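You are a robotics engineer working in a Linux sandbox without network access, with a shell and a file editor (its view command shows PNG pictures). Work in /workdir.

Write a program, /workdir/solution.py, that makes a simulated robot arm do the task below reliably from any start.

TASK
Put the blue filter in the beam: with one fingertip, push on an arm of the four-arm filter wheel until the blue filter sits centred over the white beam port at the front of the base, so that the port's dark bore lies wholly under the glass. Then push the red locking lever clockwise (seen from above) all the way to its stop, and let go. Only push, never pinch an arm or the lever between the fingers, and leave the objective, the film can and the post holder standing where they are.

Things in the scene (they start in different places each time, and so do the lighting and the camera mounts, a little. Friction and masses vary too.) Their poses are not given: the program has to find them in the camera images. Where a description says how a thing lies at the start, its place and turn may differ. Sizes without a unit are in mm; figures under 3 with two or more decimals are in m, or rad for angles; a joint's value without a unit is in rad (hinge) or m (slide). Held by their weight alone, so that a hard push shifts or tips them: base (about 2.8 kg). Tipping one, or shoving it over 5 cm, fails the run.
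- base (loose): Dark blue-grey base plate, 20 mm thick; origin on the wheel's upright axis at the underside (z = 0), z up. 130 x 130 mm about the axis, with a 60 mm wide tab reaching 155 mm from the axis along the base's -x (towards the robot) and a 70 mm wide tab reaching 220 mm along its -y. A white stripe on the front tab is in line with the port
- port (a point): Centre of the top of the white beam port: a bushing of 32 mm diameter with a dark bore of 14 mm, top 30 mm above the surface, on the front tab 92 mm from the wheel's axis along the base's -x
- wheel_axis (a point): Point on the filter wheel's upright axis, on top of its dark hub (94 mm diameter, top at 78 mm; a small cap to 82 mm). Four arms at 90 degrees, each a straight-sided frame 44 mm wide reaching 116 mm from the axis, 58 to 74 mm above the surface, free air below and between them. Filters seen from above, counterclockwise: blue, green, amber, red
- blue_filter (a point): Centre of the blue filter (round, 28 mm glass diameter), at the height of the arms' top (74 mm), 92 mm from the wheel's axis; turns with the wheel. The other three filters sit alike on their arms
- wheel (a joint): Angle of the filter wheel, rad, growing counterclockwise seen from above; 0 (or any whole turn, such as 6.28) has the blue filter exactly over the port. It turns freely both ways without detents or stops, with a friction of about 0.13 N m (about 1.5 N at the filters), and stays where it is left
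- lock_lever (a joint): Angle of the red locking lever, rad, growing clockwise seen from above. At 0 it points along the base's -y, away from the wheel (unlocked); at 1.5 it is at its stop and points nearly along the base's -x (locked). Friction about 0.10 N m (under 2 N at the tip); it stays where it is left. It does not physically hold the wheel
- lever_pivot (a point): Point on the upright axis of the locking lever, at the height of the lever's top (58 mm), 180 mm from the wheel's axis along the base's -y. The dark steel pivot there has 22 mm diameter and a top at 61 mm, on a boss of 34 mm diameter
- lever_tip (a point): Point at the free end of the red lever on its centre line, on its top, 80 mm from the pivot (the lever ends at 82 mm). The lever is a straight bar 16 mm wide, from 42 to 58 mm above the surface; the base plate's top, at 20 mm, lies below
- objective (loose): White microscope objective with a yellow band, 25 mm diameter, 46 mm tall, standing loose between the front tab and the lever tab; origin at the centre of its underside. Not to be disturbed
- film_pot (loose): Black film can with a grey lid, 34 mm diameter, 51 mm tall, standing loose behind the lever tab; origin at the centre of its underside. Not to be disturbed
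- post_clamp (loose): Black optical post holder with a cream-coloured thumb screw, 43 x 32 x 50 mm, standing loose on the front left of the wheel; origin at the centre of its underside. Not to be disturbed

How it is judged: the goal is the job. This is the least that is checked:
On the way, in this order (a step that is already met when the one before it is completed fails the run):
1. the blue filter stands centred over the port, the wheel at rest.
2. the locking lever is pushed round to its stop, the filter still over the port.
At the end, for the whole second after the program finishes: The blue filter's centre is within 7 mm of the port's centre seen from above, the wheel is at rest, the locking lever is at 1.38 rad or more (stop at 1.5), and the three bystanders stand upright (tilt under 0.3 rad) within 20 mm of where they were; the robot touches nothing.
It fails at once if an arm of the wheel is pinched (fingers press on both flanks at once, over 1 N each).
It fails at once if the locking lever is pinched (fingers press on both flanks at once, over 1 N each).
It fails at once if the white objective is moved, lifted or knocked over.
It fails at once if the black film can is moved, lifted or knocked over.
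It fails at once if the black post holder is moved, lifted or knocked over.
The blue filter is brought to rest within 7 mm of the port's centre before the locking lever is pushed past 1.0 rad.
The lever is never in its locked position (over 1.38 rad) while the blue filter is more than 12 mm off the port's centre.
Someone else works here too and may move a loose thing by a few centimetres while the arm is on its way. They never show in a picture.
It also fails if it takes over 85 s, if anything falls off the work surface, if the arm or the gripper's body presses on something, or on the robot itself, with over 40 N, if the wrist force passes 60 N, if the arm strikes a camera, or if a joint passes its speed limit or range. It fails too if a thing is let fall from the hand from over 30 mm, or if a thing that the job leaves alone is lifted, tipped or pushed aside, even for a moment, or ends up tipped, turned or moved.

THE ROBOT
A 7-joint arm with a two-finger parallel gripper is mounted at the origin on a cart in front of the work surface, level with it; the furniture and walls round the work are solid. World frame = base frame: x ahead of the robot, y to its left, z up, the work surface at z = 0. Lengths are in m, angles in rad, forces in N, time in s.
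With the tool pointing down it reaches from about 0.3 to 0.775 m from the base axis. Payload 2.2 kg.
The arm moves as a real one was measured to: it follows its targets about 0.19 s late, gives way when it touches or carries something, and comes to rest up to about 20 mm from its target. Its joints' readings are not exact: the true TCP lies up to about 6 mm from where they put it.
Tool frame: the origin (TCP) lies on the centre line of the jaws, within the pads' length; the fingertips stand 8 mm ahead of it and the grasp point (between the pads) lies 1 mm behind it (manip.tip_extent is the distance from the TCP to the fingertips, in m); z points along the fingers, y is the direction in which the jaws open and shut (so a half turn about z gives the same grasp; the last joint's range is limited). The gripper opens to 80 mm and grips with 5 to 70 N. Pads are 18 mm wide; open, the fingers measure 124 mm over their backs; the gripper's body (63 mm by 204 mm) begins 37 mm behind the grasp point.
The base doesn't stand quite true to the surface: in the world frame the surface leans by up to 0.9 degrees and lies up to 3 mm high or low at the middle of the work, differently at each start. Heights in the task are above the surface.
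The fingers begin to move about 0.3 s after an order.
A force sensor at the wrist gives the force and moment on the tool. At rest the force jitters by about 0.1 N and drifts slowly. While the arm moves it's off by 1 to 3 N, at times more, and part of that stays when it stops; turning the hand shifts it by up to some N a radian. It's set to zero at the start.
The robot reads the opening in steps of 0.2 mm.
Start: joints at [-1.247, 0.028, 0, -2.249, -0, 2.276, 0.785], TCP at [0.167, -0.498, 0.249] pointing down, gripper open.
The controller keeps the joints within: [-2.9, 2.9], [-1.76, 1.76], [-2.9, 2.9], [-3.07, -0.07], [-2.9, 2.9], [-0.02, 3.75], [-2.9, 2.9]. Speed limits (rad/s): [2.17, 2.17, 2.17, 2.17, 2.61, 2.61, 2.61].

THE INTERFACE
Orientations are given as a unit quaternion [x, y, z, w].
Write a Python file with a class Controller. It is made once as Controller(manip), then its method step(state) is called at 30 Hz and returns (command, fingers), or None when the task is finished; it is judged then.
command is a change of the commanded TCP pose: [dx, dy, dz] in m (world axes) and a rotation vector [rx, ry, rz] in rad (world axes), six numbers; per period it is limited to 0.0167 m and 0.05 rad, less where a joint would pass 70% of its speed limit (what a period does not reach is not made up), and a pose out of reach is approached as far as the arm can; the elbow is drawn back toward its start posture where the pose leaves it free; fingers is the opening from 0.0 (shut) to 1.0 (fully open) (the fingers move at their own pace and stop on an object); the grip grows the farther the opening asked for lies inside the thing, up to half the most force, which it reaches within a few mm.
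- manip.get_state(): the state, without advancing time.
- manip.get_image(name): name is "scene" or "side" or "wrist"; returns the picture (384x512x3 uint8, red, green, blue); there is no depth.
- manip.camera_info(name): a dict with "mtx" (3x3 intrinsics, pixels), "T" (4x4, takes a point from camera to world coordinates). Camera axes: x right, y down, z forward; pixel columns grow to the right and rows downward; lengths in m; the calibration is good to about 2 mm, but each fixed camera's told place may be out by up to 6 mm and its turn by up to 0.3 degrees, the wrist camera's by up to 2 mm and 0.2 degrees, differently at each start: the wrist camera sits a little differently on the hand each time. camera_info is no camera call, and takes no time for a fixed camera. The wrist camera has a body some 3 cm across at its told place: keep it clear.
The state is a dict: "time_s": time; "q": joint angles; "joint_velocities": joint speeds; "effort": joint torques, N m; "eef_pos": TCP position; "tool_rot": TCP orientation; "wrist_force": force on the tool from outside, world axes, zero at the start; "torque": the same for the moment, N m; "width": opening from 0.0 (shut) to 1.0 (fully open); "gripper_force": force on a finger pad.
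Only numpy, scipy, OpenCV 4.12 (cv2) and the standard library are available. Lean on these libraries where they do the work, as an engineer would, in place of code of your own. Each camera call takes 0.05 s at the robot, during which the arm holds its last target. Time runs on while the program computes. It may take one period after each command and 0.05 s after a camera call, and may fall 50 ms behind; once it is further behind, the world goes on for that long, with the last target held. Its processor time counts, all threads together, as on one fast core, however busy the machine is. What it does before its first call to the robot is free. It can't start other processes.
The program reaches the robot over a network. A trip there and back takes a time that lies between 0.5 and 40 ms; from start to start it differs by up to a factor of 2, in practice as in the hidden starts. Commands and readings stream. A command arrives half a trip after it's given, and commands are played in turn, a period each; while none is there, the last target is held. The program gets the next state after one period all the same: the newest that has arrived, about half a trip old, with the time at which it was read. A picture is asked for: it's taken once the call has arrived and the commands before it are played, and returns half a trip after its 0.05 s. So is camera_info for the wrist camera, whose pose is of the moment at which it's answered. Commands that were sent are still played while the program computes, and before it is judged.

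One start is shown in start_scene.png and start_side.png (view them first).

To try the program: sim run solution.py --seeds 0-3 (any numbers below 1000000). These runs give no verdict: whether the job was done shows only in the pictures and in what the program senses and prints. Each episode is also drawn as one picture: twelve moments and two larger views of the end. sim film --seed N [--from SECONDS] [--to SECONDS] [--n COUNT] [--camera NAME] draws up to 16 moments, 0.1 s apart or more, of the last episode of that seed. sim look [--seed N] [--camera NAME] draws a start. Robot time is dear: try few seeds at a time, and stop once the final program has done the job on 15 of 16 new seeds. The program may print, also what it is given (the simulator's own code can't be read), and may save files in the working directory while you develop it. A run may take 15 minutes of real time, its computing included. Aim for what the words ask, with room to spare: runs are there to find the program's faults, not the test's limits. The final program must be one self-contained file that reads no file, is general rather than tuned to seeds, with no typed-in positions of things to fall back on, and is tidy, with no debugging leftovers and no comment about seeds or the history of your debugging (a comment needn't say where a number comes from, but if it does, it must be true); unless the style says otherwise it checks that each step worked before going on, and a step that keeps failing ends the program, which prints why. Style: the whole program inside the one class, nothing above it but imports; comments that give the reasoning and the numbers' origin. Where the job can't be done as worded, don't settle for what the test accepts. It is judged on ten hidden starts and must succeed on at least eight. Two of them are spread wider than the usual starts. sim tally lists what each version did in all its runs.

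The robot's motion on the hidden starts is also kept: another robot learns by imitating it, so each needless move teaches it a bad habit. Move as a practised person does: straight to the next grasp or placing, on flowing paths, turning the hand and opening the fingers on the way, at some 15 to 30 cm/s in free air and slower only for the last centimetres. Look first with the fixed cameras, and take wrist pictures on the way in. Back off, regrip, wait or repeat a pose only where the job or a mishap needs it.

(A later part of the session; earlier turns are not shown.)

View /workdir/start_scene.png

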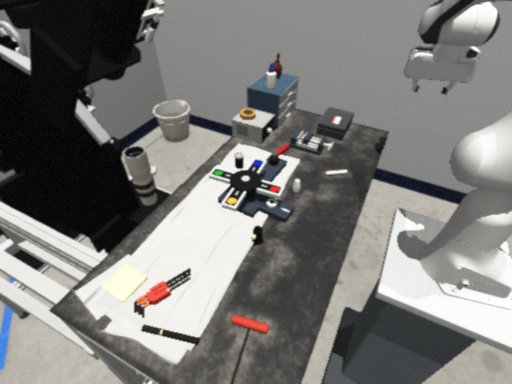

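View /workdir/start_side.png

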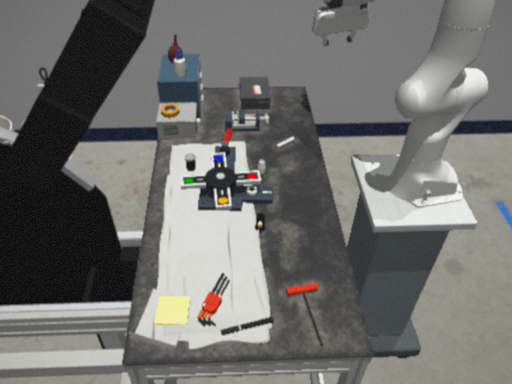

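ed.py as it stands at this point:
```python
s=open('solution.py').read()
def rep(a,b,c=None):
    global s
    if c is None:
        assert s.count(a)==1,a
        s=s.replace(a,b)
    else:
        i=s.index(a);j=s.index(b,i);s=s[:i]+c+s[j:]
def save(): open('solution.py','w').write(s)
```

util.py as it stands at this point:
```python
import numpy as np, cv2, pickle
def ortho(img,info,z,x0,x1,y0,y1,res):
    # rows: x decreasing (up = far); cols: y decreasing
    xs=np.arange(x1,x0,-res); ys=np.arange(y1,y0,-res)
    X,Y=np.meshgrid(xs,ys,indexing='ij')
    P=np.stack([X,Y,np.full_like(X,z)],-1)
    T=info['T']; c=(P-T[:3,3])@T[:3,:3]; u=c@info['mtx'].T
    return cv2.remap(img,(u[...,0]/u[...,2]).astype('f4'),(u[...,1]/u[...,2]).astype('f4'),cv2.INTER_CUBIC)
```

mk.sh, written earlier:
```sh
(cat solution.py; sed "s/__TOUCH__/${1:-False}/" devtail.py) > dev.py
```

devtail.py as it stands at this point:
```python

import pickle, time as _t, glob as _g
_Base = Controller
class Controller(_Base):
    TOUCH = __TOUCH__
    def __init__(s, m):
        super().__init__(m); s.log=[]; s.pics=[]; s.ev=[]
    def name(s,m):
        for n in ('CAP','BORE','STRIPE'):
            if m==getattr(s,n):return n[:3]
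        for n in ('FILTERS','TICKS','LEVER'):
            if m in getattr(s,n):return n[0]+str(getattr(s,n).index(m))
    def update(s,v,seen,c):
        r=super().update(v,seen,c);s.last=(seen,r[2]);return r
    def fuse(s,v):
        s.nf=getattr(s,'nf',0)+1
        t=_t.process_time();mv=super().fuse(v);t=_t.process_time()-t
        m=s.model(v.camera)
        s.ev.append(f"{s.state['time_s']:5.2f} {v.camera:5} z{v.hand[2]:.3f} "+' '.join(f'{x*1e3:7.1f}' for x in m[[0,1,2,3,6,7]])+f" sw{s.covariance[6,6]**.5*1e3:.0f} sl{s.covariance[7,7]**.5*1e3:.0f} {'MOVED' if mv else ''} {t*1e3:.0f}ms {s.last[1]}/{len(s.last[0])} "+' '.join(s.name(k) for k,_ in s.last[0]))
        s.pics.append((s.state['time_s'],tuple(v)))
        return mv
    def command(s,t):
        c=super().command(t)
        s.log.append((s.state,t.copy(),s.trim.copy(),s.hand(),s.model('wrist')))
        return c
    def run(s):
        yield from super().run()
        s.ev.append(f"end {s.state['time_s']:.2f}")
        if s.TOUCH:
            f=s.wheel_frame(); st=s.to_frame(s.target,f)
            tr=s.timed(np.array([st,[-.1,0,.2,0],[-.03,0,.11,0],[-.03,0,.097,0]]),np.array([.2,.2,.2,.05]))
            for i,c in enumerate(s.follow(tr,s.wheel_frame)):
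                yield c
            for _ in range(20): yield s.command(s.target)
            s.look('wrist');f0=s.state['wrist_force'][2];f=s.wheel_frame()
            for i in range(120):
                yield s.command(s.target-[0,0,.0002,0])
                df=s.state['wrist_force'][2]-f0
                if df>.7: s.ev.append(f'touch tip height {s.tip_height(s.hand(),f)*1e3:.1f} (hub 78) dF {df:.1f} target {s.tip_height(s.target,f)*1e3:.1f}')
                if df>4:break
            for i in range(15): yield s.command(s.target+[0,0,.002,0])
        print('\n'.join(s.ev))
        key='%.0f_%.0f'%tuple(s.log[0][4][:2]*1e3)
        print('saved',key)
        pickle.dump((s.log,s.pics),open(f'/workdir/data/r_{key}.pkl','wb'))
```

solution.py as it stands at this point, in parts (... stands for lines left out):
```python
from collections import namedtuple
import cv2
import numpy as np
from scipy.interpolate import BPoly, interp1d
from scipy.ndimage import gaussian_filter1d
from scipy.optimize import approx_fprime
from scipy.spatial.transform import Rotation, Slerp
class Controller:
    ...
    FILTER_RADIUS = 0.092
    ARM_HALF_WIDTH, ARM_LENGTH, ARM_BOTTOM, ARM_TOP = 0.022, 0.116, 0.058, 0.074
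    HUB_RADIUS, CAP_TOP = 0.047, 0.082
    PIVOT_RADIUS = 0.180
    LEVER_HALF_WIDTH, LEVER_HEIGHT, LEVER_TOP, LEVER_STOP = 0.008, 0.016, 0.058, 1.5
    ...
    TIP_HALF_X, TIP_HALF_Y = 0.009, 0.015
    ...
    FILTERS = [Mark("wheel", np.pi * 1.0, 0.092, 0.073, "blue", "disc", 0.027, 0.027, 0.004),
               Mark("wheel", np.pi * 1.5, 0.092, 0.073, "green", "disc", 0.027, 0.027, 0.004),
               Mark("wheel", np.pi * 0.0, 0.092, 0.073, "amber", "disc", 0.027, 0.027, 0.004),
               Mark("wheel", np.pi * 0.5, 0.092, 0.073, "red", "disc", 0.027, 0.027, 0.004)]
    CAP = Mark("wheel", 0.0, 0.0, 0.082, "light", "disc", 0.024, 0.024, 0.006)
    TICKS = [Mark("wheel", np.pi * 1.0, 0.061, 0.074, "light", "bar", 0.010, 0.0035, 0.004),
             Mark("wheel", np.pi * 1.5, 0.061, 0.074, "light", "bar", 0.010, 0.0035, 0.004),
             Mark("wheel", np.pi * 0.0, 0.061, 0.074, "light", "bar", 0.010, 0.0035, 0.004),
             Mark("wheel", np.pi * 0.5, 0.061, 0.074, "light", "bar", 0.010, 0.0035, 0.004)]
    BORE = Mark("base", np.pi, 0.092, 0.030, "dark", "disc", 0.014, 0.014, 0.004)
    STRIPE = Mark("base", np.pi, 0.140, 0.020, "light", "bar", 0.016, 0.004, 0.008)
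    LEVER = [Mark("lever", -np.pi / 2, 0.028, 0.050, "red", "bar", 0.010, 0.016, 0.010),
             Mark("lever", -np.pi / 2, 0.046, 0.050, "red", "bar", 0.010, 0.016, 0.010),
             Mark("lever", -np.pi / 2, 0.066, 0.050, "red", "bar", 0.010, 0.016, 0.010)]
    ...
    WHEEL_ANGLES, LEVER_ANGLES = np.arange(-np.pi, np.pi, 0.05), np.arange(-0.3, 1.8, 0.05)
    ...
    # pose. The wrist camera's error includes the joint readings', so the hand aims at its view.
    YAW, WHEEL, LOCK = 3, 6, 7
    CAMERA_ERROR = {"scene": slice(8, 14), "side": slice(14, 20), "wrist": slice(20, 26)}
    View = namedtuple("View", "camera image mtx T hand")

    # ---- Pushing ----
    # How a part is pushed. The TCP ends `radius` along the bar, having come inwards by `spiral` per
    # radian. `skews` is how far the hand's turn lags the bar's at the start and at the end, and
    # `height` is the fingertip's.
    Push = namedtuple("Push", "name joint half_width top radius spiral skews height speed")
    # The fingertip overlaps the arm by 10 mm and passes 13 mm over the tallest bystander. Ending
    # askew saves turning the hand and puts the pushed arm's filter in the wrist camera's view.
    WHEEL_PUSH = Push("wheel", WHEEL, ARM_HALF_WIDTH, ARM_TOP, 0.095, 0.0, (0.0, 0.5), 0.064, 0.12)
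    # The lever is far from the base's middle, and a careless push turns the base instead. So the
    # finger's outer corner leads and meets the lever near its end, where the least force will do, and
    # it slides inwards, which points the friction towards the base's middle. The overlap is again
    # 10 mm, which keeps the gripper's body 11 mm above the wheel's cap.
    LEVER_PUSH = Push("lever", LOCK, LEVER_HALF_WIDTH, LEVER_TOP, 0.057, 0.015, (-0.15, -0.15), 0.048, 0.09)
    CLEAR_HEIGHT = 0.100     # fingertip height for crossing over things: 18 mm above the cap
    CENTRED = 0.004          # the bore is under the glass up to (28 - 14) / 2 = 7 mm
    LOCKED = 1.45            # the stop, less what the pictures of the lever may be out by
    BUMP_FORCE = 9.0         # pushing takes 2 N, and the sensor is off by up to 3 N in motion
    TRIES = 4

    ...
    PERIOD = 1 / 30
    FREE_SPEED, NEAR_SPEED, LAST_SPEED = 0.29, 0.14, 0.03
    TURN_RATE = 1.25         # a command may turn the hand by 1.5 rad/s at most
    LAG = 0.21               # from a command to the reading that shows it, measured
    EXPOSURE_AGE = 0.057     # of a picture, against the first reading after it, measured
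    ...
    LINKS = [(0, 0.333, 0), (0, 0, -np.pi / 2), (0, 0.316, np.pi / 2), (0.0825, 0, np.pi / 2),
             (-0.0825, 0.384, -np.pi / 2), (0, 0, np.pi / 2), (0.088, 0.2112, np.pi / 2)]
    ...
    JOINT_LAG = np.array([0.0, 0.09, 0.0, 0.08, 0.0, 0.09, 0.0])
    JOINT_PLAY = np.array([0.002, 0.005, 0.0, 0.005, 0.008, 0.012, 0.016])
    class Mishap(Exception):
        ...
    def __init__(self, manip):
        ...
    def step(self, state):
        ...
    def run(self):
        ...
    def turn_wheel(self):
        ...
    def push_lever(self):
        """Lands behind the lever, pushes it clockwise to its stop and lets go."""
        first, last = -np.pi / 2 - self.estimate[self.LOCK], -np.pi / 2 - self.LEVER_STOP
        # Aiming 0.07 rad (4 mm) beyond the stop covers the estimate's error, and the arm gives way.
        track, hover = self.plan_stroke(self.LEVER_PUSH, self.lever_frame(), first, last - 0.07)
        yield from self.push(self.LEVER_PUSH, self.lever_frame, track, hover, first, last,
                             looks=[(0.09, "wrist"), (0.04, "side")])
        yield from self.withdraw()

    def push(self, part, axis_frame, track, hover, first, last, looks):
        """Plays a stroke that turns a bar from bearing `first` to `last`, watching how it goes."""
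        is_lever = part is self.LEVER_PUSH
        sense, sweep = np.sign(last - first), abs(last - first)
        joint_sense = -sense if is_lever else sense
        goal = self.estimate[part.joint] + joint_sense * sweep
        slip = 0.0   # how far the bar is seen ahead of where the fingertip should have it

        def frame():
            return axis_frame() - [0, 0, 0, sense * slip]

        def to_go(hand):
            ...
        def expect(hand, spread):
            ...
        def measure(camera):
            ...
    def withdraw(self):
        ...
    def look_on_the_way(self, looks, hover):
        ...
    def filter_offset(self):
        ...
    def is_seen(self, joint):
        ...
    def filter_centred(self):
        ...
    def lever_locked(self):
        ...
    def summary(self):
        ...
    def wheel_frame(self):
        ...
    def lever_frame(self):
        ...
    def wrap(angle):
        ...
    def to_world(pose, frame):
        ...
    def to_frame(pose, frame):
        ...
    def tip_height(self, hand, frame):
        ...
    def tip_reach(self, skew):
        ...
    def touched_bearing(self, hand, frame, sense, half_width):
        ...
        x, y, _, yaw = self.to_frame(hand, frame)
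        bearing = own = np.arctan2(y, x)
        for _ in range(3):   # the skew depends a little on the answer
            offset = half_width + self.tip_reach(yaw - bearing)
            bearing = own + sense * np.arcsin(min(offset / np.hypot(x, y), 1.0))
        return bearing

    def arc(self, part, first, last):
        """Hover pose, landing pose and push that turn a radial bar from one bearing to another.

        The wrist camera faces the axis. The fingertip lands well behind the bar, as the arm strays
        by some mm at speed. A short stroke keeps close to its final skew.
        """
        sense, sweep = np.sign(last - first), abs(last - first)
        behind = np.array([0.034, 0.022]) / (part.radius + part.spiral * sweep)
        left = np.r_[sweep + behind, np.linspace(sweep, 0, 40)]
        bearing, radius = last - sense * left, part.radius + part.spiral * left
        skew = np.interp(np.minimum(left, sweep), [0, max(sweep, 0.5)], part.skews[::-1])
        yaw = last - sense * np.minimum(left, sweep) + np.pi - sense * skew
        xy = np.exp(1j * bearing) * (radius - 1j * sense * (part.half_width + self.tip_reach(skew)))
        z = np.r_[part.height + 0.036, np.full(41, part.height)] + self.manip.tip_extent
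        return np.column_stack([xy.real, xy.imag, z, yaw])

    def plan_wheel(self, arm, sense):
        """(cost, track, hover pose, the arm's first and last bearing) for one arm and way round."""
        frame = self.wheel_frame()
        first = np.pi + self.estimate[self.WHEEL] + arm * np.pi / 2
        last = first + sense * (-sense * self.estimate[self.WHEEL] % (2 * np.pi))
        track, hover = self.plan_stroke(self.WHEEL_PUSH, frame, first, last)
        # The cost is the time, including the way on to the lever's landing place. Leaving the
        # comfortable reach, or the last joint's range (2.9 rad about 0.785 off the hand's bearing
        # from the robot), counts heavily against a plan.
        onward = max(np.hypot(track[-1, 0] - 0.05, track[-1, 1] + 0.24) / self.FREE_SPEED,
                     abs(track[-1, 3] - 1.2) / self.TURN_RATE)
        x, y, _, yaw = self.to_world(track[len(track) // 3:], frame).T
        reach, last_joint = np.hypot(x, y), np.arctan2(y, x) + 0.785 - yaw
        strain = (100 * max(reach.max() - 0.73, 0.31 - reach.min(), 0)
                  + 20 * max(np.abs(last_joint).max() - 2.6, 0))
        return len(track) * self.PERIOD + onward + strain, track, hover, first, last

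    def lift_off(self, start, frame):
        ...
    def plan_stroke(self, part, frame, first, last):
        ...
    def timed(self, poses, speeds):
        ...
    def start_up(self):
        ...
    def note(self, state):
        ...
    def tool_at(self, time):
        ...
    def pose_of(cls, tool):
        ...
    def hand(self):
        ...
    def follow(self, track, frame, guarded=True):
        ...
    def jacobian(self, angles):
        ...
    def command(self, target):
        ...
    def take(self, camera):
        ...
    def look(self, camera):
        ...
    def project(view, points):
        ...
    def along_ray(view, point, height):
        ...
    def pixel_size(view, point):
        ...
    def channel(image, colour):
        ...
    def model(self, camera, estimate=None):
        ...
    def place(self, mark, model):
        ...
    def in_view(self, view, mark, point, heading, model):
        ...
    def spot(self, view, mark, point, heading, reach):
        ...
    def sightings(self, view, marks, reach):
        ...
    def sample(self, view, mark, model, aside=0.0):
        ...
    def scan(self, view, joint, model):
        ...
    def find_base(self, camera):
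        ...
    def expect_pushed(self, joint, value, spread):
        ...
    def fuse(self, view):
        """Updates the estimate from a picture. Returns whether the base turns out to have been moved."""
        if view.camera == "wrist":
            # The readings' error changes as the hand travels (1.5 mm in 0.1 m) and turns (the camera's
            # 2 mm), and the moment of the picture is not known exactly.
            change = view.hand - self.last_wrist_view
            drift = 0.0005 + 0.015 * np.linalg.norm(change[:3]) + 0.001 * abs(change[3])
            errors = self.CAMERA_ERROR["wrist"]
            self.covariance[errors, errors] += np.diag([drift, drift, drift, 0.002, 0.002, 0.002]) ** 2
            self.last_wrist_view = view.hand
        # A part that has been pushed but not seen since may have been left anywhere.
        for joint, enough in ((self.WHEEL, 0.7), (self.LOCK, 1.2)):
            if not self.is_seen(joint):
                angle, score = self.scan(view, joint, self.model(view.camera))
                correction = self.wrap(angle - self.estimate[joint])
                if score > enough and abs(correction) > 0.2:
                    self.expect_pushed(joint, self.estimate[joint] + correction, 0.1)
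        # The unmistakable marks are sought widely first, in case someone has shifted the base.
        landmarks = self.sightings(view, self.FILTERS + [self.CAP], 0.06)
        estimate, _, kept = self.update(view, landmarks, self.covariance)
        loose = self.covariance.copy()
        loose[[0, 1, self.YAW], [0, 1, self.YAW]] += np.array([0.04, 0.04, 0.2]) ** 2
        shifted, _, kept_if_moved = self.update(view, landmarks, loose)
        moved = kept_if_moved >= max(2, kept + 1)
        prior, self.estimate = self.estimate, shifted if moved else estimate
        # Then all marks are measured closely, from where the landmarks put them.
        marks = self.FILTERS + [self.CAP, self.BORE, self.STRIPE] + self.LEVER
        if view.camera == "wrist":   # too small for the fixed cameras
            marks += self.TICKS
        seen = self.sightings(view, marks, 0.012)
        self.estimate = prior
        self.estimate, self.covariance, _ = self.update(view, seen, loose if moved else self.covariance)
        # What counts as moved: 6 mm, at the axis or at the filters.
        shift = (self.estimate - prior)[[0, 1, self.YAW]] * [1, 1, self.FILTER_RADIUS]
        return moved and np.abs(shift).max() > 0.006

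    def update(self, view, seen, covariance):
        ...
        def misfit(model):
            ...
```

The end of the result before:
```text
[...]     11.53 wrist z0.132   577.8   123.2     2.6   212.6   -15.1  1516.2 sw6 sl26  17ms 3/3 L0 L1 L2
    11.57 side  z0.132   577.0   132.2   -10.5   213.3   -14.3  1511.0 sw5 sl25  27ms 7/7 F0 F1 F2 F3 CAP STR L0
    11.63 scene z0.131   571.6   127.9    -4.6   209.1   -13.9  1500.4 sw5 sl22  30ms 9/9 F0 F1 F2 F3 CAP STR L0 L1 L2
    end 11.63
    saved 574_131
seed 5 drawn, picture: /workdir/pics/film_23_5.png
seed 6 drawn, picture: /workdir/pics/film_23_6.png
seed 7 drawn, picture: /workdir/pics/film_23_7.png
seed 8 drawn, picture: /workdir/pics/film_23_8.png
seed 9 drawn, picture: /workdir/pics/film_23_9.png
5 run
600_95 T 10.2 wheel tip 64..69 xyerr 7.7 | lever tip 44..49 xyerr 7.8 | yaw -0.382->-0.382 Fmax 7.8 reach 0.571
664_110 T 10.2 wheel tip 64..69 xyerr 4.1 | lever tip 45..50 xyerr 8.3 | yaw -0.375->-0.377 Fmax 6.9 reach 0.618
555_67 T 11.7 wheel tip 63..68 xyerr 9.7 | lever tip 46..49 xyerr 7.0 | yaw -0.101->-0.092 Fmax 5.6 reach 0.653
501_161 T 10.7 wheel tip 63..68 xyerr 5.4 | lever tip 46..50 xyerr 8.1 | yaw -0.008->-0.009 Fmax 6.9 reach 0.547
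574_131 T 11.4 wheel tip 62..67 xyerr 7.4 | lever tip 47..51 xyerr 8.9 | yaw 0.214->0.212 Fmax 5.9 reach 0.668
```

```bash
cd /workdir; python3 - <<'E'
from ed import *
rep('''    # radian. `skews` is how far the hand's turn lags the bar's at the start and at the end, and
    # `height` is the fingertip's.
''','''    # radian. `skews` is how far the hand's turn lags the bar's at the start and at the end, `beyond`
    # the angle by which the stroke aims past its goal, and `height` is the fingertip's.
''')
rep("spiral skews height speed","spiral skews beyond height speed")
rep('''filter in the wrist camera's view.
''','''filter in the wrist camera's view.
    # The arm gives way and so stops 1 to 2 mm short, as measured; aiming 1 mm past evens that out.
''')
rep("(0.0, 0.5), 0.064","(0.0, 0.5), 0.012, 0.064")
rep('''which keeps the gripper's body 11 mm above the wheel's cap.
''','''which keeps the gripper's body 11 mm above the wheel's cap. Aiming 4 mm past the stop
    # covers the estimate's error.
''')
rep("(-0.15, -0.15), 0.048","(-0.15, -0.15), 0.07, 0.048")
rep('''        # Aiming 0.07 rad (4 mm) beyond the stop covers the estimate's error, and the arm gives way.
''','')
rep("first, last - 0.07)","first, last)")
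rep('''        sense, sweep = np.sign(last - first), abs(last - first)
        behind''','''        sense, sweep = np.sign(last - first), abs(last - first) + part.beyond
        last = first + sense * sweep
        behind''')
rep("moved = kept_if_moved >= max(2, kept + 1)","moved = kept_if_moved > kept and any(mark in self.FILTERS for mark, _ in landmarks)")
save()
s=open('devtail.py').read()
s=s.replace('''    def command(s,t):''','''    FAKE=None
    def G(s):
        c=np.array(s.FAKE[0]+(0,));r=Rotation.from_euler('z',s.FAKE[2]).as_matrix();G=np.eye(4);G[:3,:3]=r;G[:3,3]=c-r@c+np.array(s.FAKE[1]+(0,));return G
    def take(s,cam):
        v=super().take(cam)
        s.nt=getattr(s,'nt',0)+1
        if s.FAKE and s.FAKE[3]<=s.nt<=s.FAKE[4]: v=v._replace(T=s.G()@v.T)
        return v
    def command(s,t):''')
open('devtail.py','w').write(s)
E
cat > v7.py <<'E'
from util import *
import glob
r=[]
for f in sorted(glob.glob('data/r_*')):
    log,pics=pickle.load(open(f,'rb'));m=log[0][4];P=[v for t,v in pics if v[0]=='side']
    r.append(np.vstack([ortho(v[1],dict(T=v[3],mtx=v[2]),.04,m[0]-.25,m[0]+.25,m[1]-.28,m[1]+.26,.0014) for v in (P[0],P[-1])]))
cv2.imwrite('o.png',np.vstack([np.hstack(r[:5]),np.hstack(r[5:10])])[...,::-1])
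E
python3 v7.py
fake(){ sh mk.sh; sed -i "s/    FAKE=None/    FAKE=$2/" dev.py; sim run dev.py --seeds $1 | cut -c1-130; }
fake 8 "((.5,.16),(.025,-.025),.15,1,4)"
fake 5 "((.6,.09),(-.015,.035),-.1,1,5)"
```

View /workdir/o.png

```text
seed 8: ran (13.37 s, 0.06 s of it while the program computed)
  peaks (forces smoothed over 0.04 s; joint_speed as a share of its limit): {'wrist_N': 7.34, 'joint_speed': 0.5}
  printed:
    Stroke on the wheel broken off: the base was moved.
    Done: blue filter 0.6 mm from the port's centre, lever at 1.49 rad.
     0.07 scene z0.246   528.6   139.9    -0.8   144.5 -1352.1   180.9 sw8 sl48  31ms 10/10 F0 F1 F2 F3 CAP BOR STR L0 L1 L2
     0.18 side  z0.246   522.5   132.5     2.6   142.0 -1351.1   184.8 sw6 sl38  25ms 9/9 F0 F1 F2 F3 CAP STR L0 L1 L2
     2.31 side  z0.230   522.5   132.4     2.5   140.7 -1350.4   183.9 sw5 sl33  20ms 9/9 F0 F1 F2 F3 CAP STR L0 L1 L2
     2.93 wrist z0.183   527.6   139.8     3.2   144.0 -1350.2   185.5 sw5 sl33  27ms 3/3 F1 T1 T2
     3.16 wrist z0.147   503.2   165.9     2.1    -3.8 -1350.1   186.7 sw5 sl33 MOVED 32ms 4/4 F1 CAP T1 T2
     3.72 wrist z0.148   503.2   166.2     1.4    -2.5 -1350.2   188.4 sw5 sl32  28ms 6/6 F0 F1 CAP T0 T1 T2
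     3.77 side  z0.153   497.2   158.4     3.1    -9.1 -1349.8   186.4 sw5 sl29  28ms 9/9 F0 F1 F2 F3 CAP STR L0 L1 L2
     3.83 scene z0.156   503.7   165.5     0.1    -7.5 -1349.2   188.1 sw4 sl28  29ms 6/6 F0 F1 F2 F3 CAP STR
     3.92 side  z0.158   497.4   159.4     4.2    -9.9 -1349.1   186.2 sw4 sl26  24ms 9/9 F0 F1 F2 F3 CAP STR L0 L1 L2
     4.02 wrist z0.158   503.4   166.1     1.5    -8.3 -1345.4   173.0 sw3 sl24  35ms 7/7 F0 F1 CAP STR T0 T1 T2
     4.51 wrist z0.143   503.6   166.3     2.5    -8.1 -1345.1   173.1 sw2 sl23  34ms 6/6 F0 F1 CAP STR T0 T1
     6.17 wrist z0.079   501.5   166.5     2.3    -7.0  -342.7   172.8 sw14 sl23  23ms 3/3 F1 BOR T1
     6.99 wrist z0.075   501.5   166.0     2.7    -6.9    -6.7   173.0 sw17 sl23  27ms 2/2 F1 T1
     8.12 wrist z0.133   501.0   166.0     2.8    -8.2    -4.4   171.4 sw14 sl22  30ms 2/2 L0 L1
     8.34 side  z0.114   497.3   159.1     3.9   -11.2    -5.7   172.0 sw7 sl20  31ms 8/8 F0 F1 F2 F3 CAP STR L1 L2
    10.17 side  z0.060   497.3   159.1     3.9    -9.2    -6.8  1110.3 sw6 sl51  29ms 8/8 F0 F1 F2 F3 CAP STR L0 L1
    10.93 wrist z0.059   500.6   166.7     3.2    -4.8    -6.9  1510.2 sw6 sl40  24ms 2/2 L0 L1
    11.95 wrist z0.137   500.8   164.8     4.1    -4.4    -7.0  1507.3 sw6 sl26  24ms 3/3 L0 L1 L2
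    12.01 side  z0.137   497.3   159.1     3.8    -8.8    -7.2  1493.6 sw5 sl22  32ms 9/9 F0 F1 F2 F3 CAP STR L0 L1 L2
    12.07 scene z0.136   503.8   165.4     0.0    -7.8    -6.6  1487.0 sw4 sl19  29ms 9/9 F0 F1 F2 F3 CAP STR L0 L1 L2
    end 12.07
    saved 526_136
seed 8 drawn, picture: /workdir/pics/film_24_8.png
1 run
seed 5: ran (13.73 s)
  peaks (forces smoothed over 0.04 s; joint_speed as a share of its limit): {'wrist_N': 18.76, 'joint_speed': 0.61}
  printed:
    Stroke on the wheel broken off: the hand met unexpected resistance.
    Done: blue filter 0.8 mm from the port's centre, lever at 1.49 rad.
     0.06 scene z0.246   588.3   128.6    -1.3  -480.3   958.8   118.7 sw9 sl53  36ms 9/9 F0 F1 F2 F3 CAP STR L0 L1 L2
     0.12 side  z0.246   583.5   129.5    -2.0  -482.9   959.9   122.2 sw7 sl40  31ms 9/9 F0 F1 F2 F3 CAP STR L0 L1 L2
     2.02 side  z0.230   583.5   129.5    -2.0  -484.3   960.7   119.7 sw6 sl34  20ms 9/9 F0 F1 F2 F3 CAP STR L0 L1 L2
     2.64 wrist z0.183   587.9   124.1     1.2  -487.9   962.9   128.0 sw5 sl26  31ms 7/7 F0 BOR STR L0 L1 L2 T0
     2.90 wrist z0.144   588.1   126.5     0.0  -486.2   965.5   117.6 sw3 sl18  35ms 8/8 F0 BOR STR L0 L1 L2 T0 T3
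     4.33 wrist z0.129   602.9    93.1    -0.7  -381.0   939.1   112.8 sw6 sl17 MOVED 33ms 6/6 F0 CAP BOR STR T0 T1
     4.38 side  z0.130   598.2    93.8    -2.8  -384.1   937.0   116.4 sw5 sl16  18ms 6/6 F1 F2 F3 CAP BOR STR
     4.44 scene z0.130   602.9    94.7    -0.7  -380.9   936.1   113.6 sw4 sl16  18ms 9/9 F1 F2 F3 CAP BOR STR L0 L1 L2
     4.54 side  z0.128   598.3    93.7    -2.9  -383.4   935.5   113.3 sw4 sl15  27ms 6/6 F1 F2 F3 CAP BOR STR
     4.63 wrist z0.127   603.2    93.0    -0.3  -381.5   936.4   114.0 sw4 sl14  19ms 5/5 F0 BOR STR L1 T0
     5.06 wrist z0.126   602.3    93.3    -0.5  -383.8   938.0   118.3 sw3 sl13  24ms 6/6 F0 BOR L0 L1 T0 T1
     6.36 wrist z0.076   602.9    94.1    -1.0  -383.5   345.0   118.2 sw15 sl13  32ms 3/3 F0 T0 T1
     7.08 wrist z0.075   603.0    94.4    -1.0  -383.5     0.4   118.2 sw17 sl13  28ms 2/2 F0 T0
     8.38 wrist z0.126   601.6    95.1    -0.8  -386.8     3.8   119.0 sw16 sl13  17ms 2/2 L0 L1
     8.61 side  z0.110   598.2    93.6    -2.9  -385.4    -7.6   120.3 sw7 sl13  28ms 8/8 F0 F1 F2 F3 CAP STR L1 L2
    10.53 side  z0.054   598.2    93.6    -2.9  -383.4    -9.1  1183.8 sw6 sl67  22ms 7/7 F0 F1 F2 F3 CAP STR L0
    11.29 wrist z0.053   601.1    95.6    -0.0  -382.2    -9.1  1496.8 sw6 sl41  25ms 2/2 L0 L1
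    12.32 wrist z0.132   600.5    93.0     1.9  -381.9    -9.2  1492.9 sw6 sl26  23ms 3/3 L0 L1 L2
    12.38 side  z0.133   598.2    93.6    -2.9  -383.4    -9.5  1487.5 sw5 sl22  21ms 9/9 F0 F1 F2 F3 CAP STR L0 L1 L2
    12.43 scene z0.132   603.1    94.5    -0.9  -380.6    -9.2  1489.1 sw4 sl20  28ms 9/9 F0 F1 F2 F3 CAP STR L0 L1 L2
    end 12.43
    saved 586_129
seed 5 drawn, picture: /workdir/pics/film_25_5.png
1 run
```

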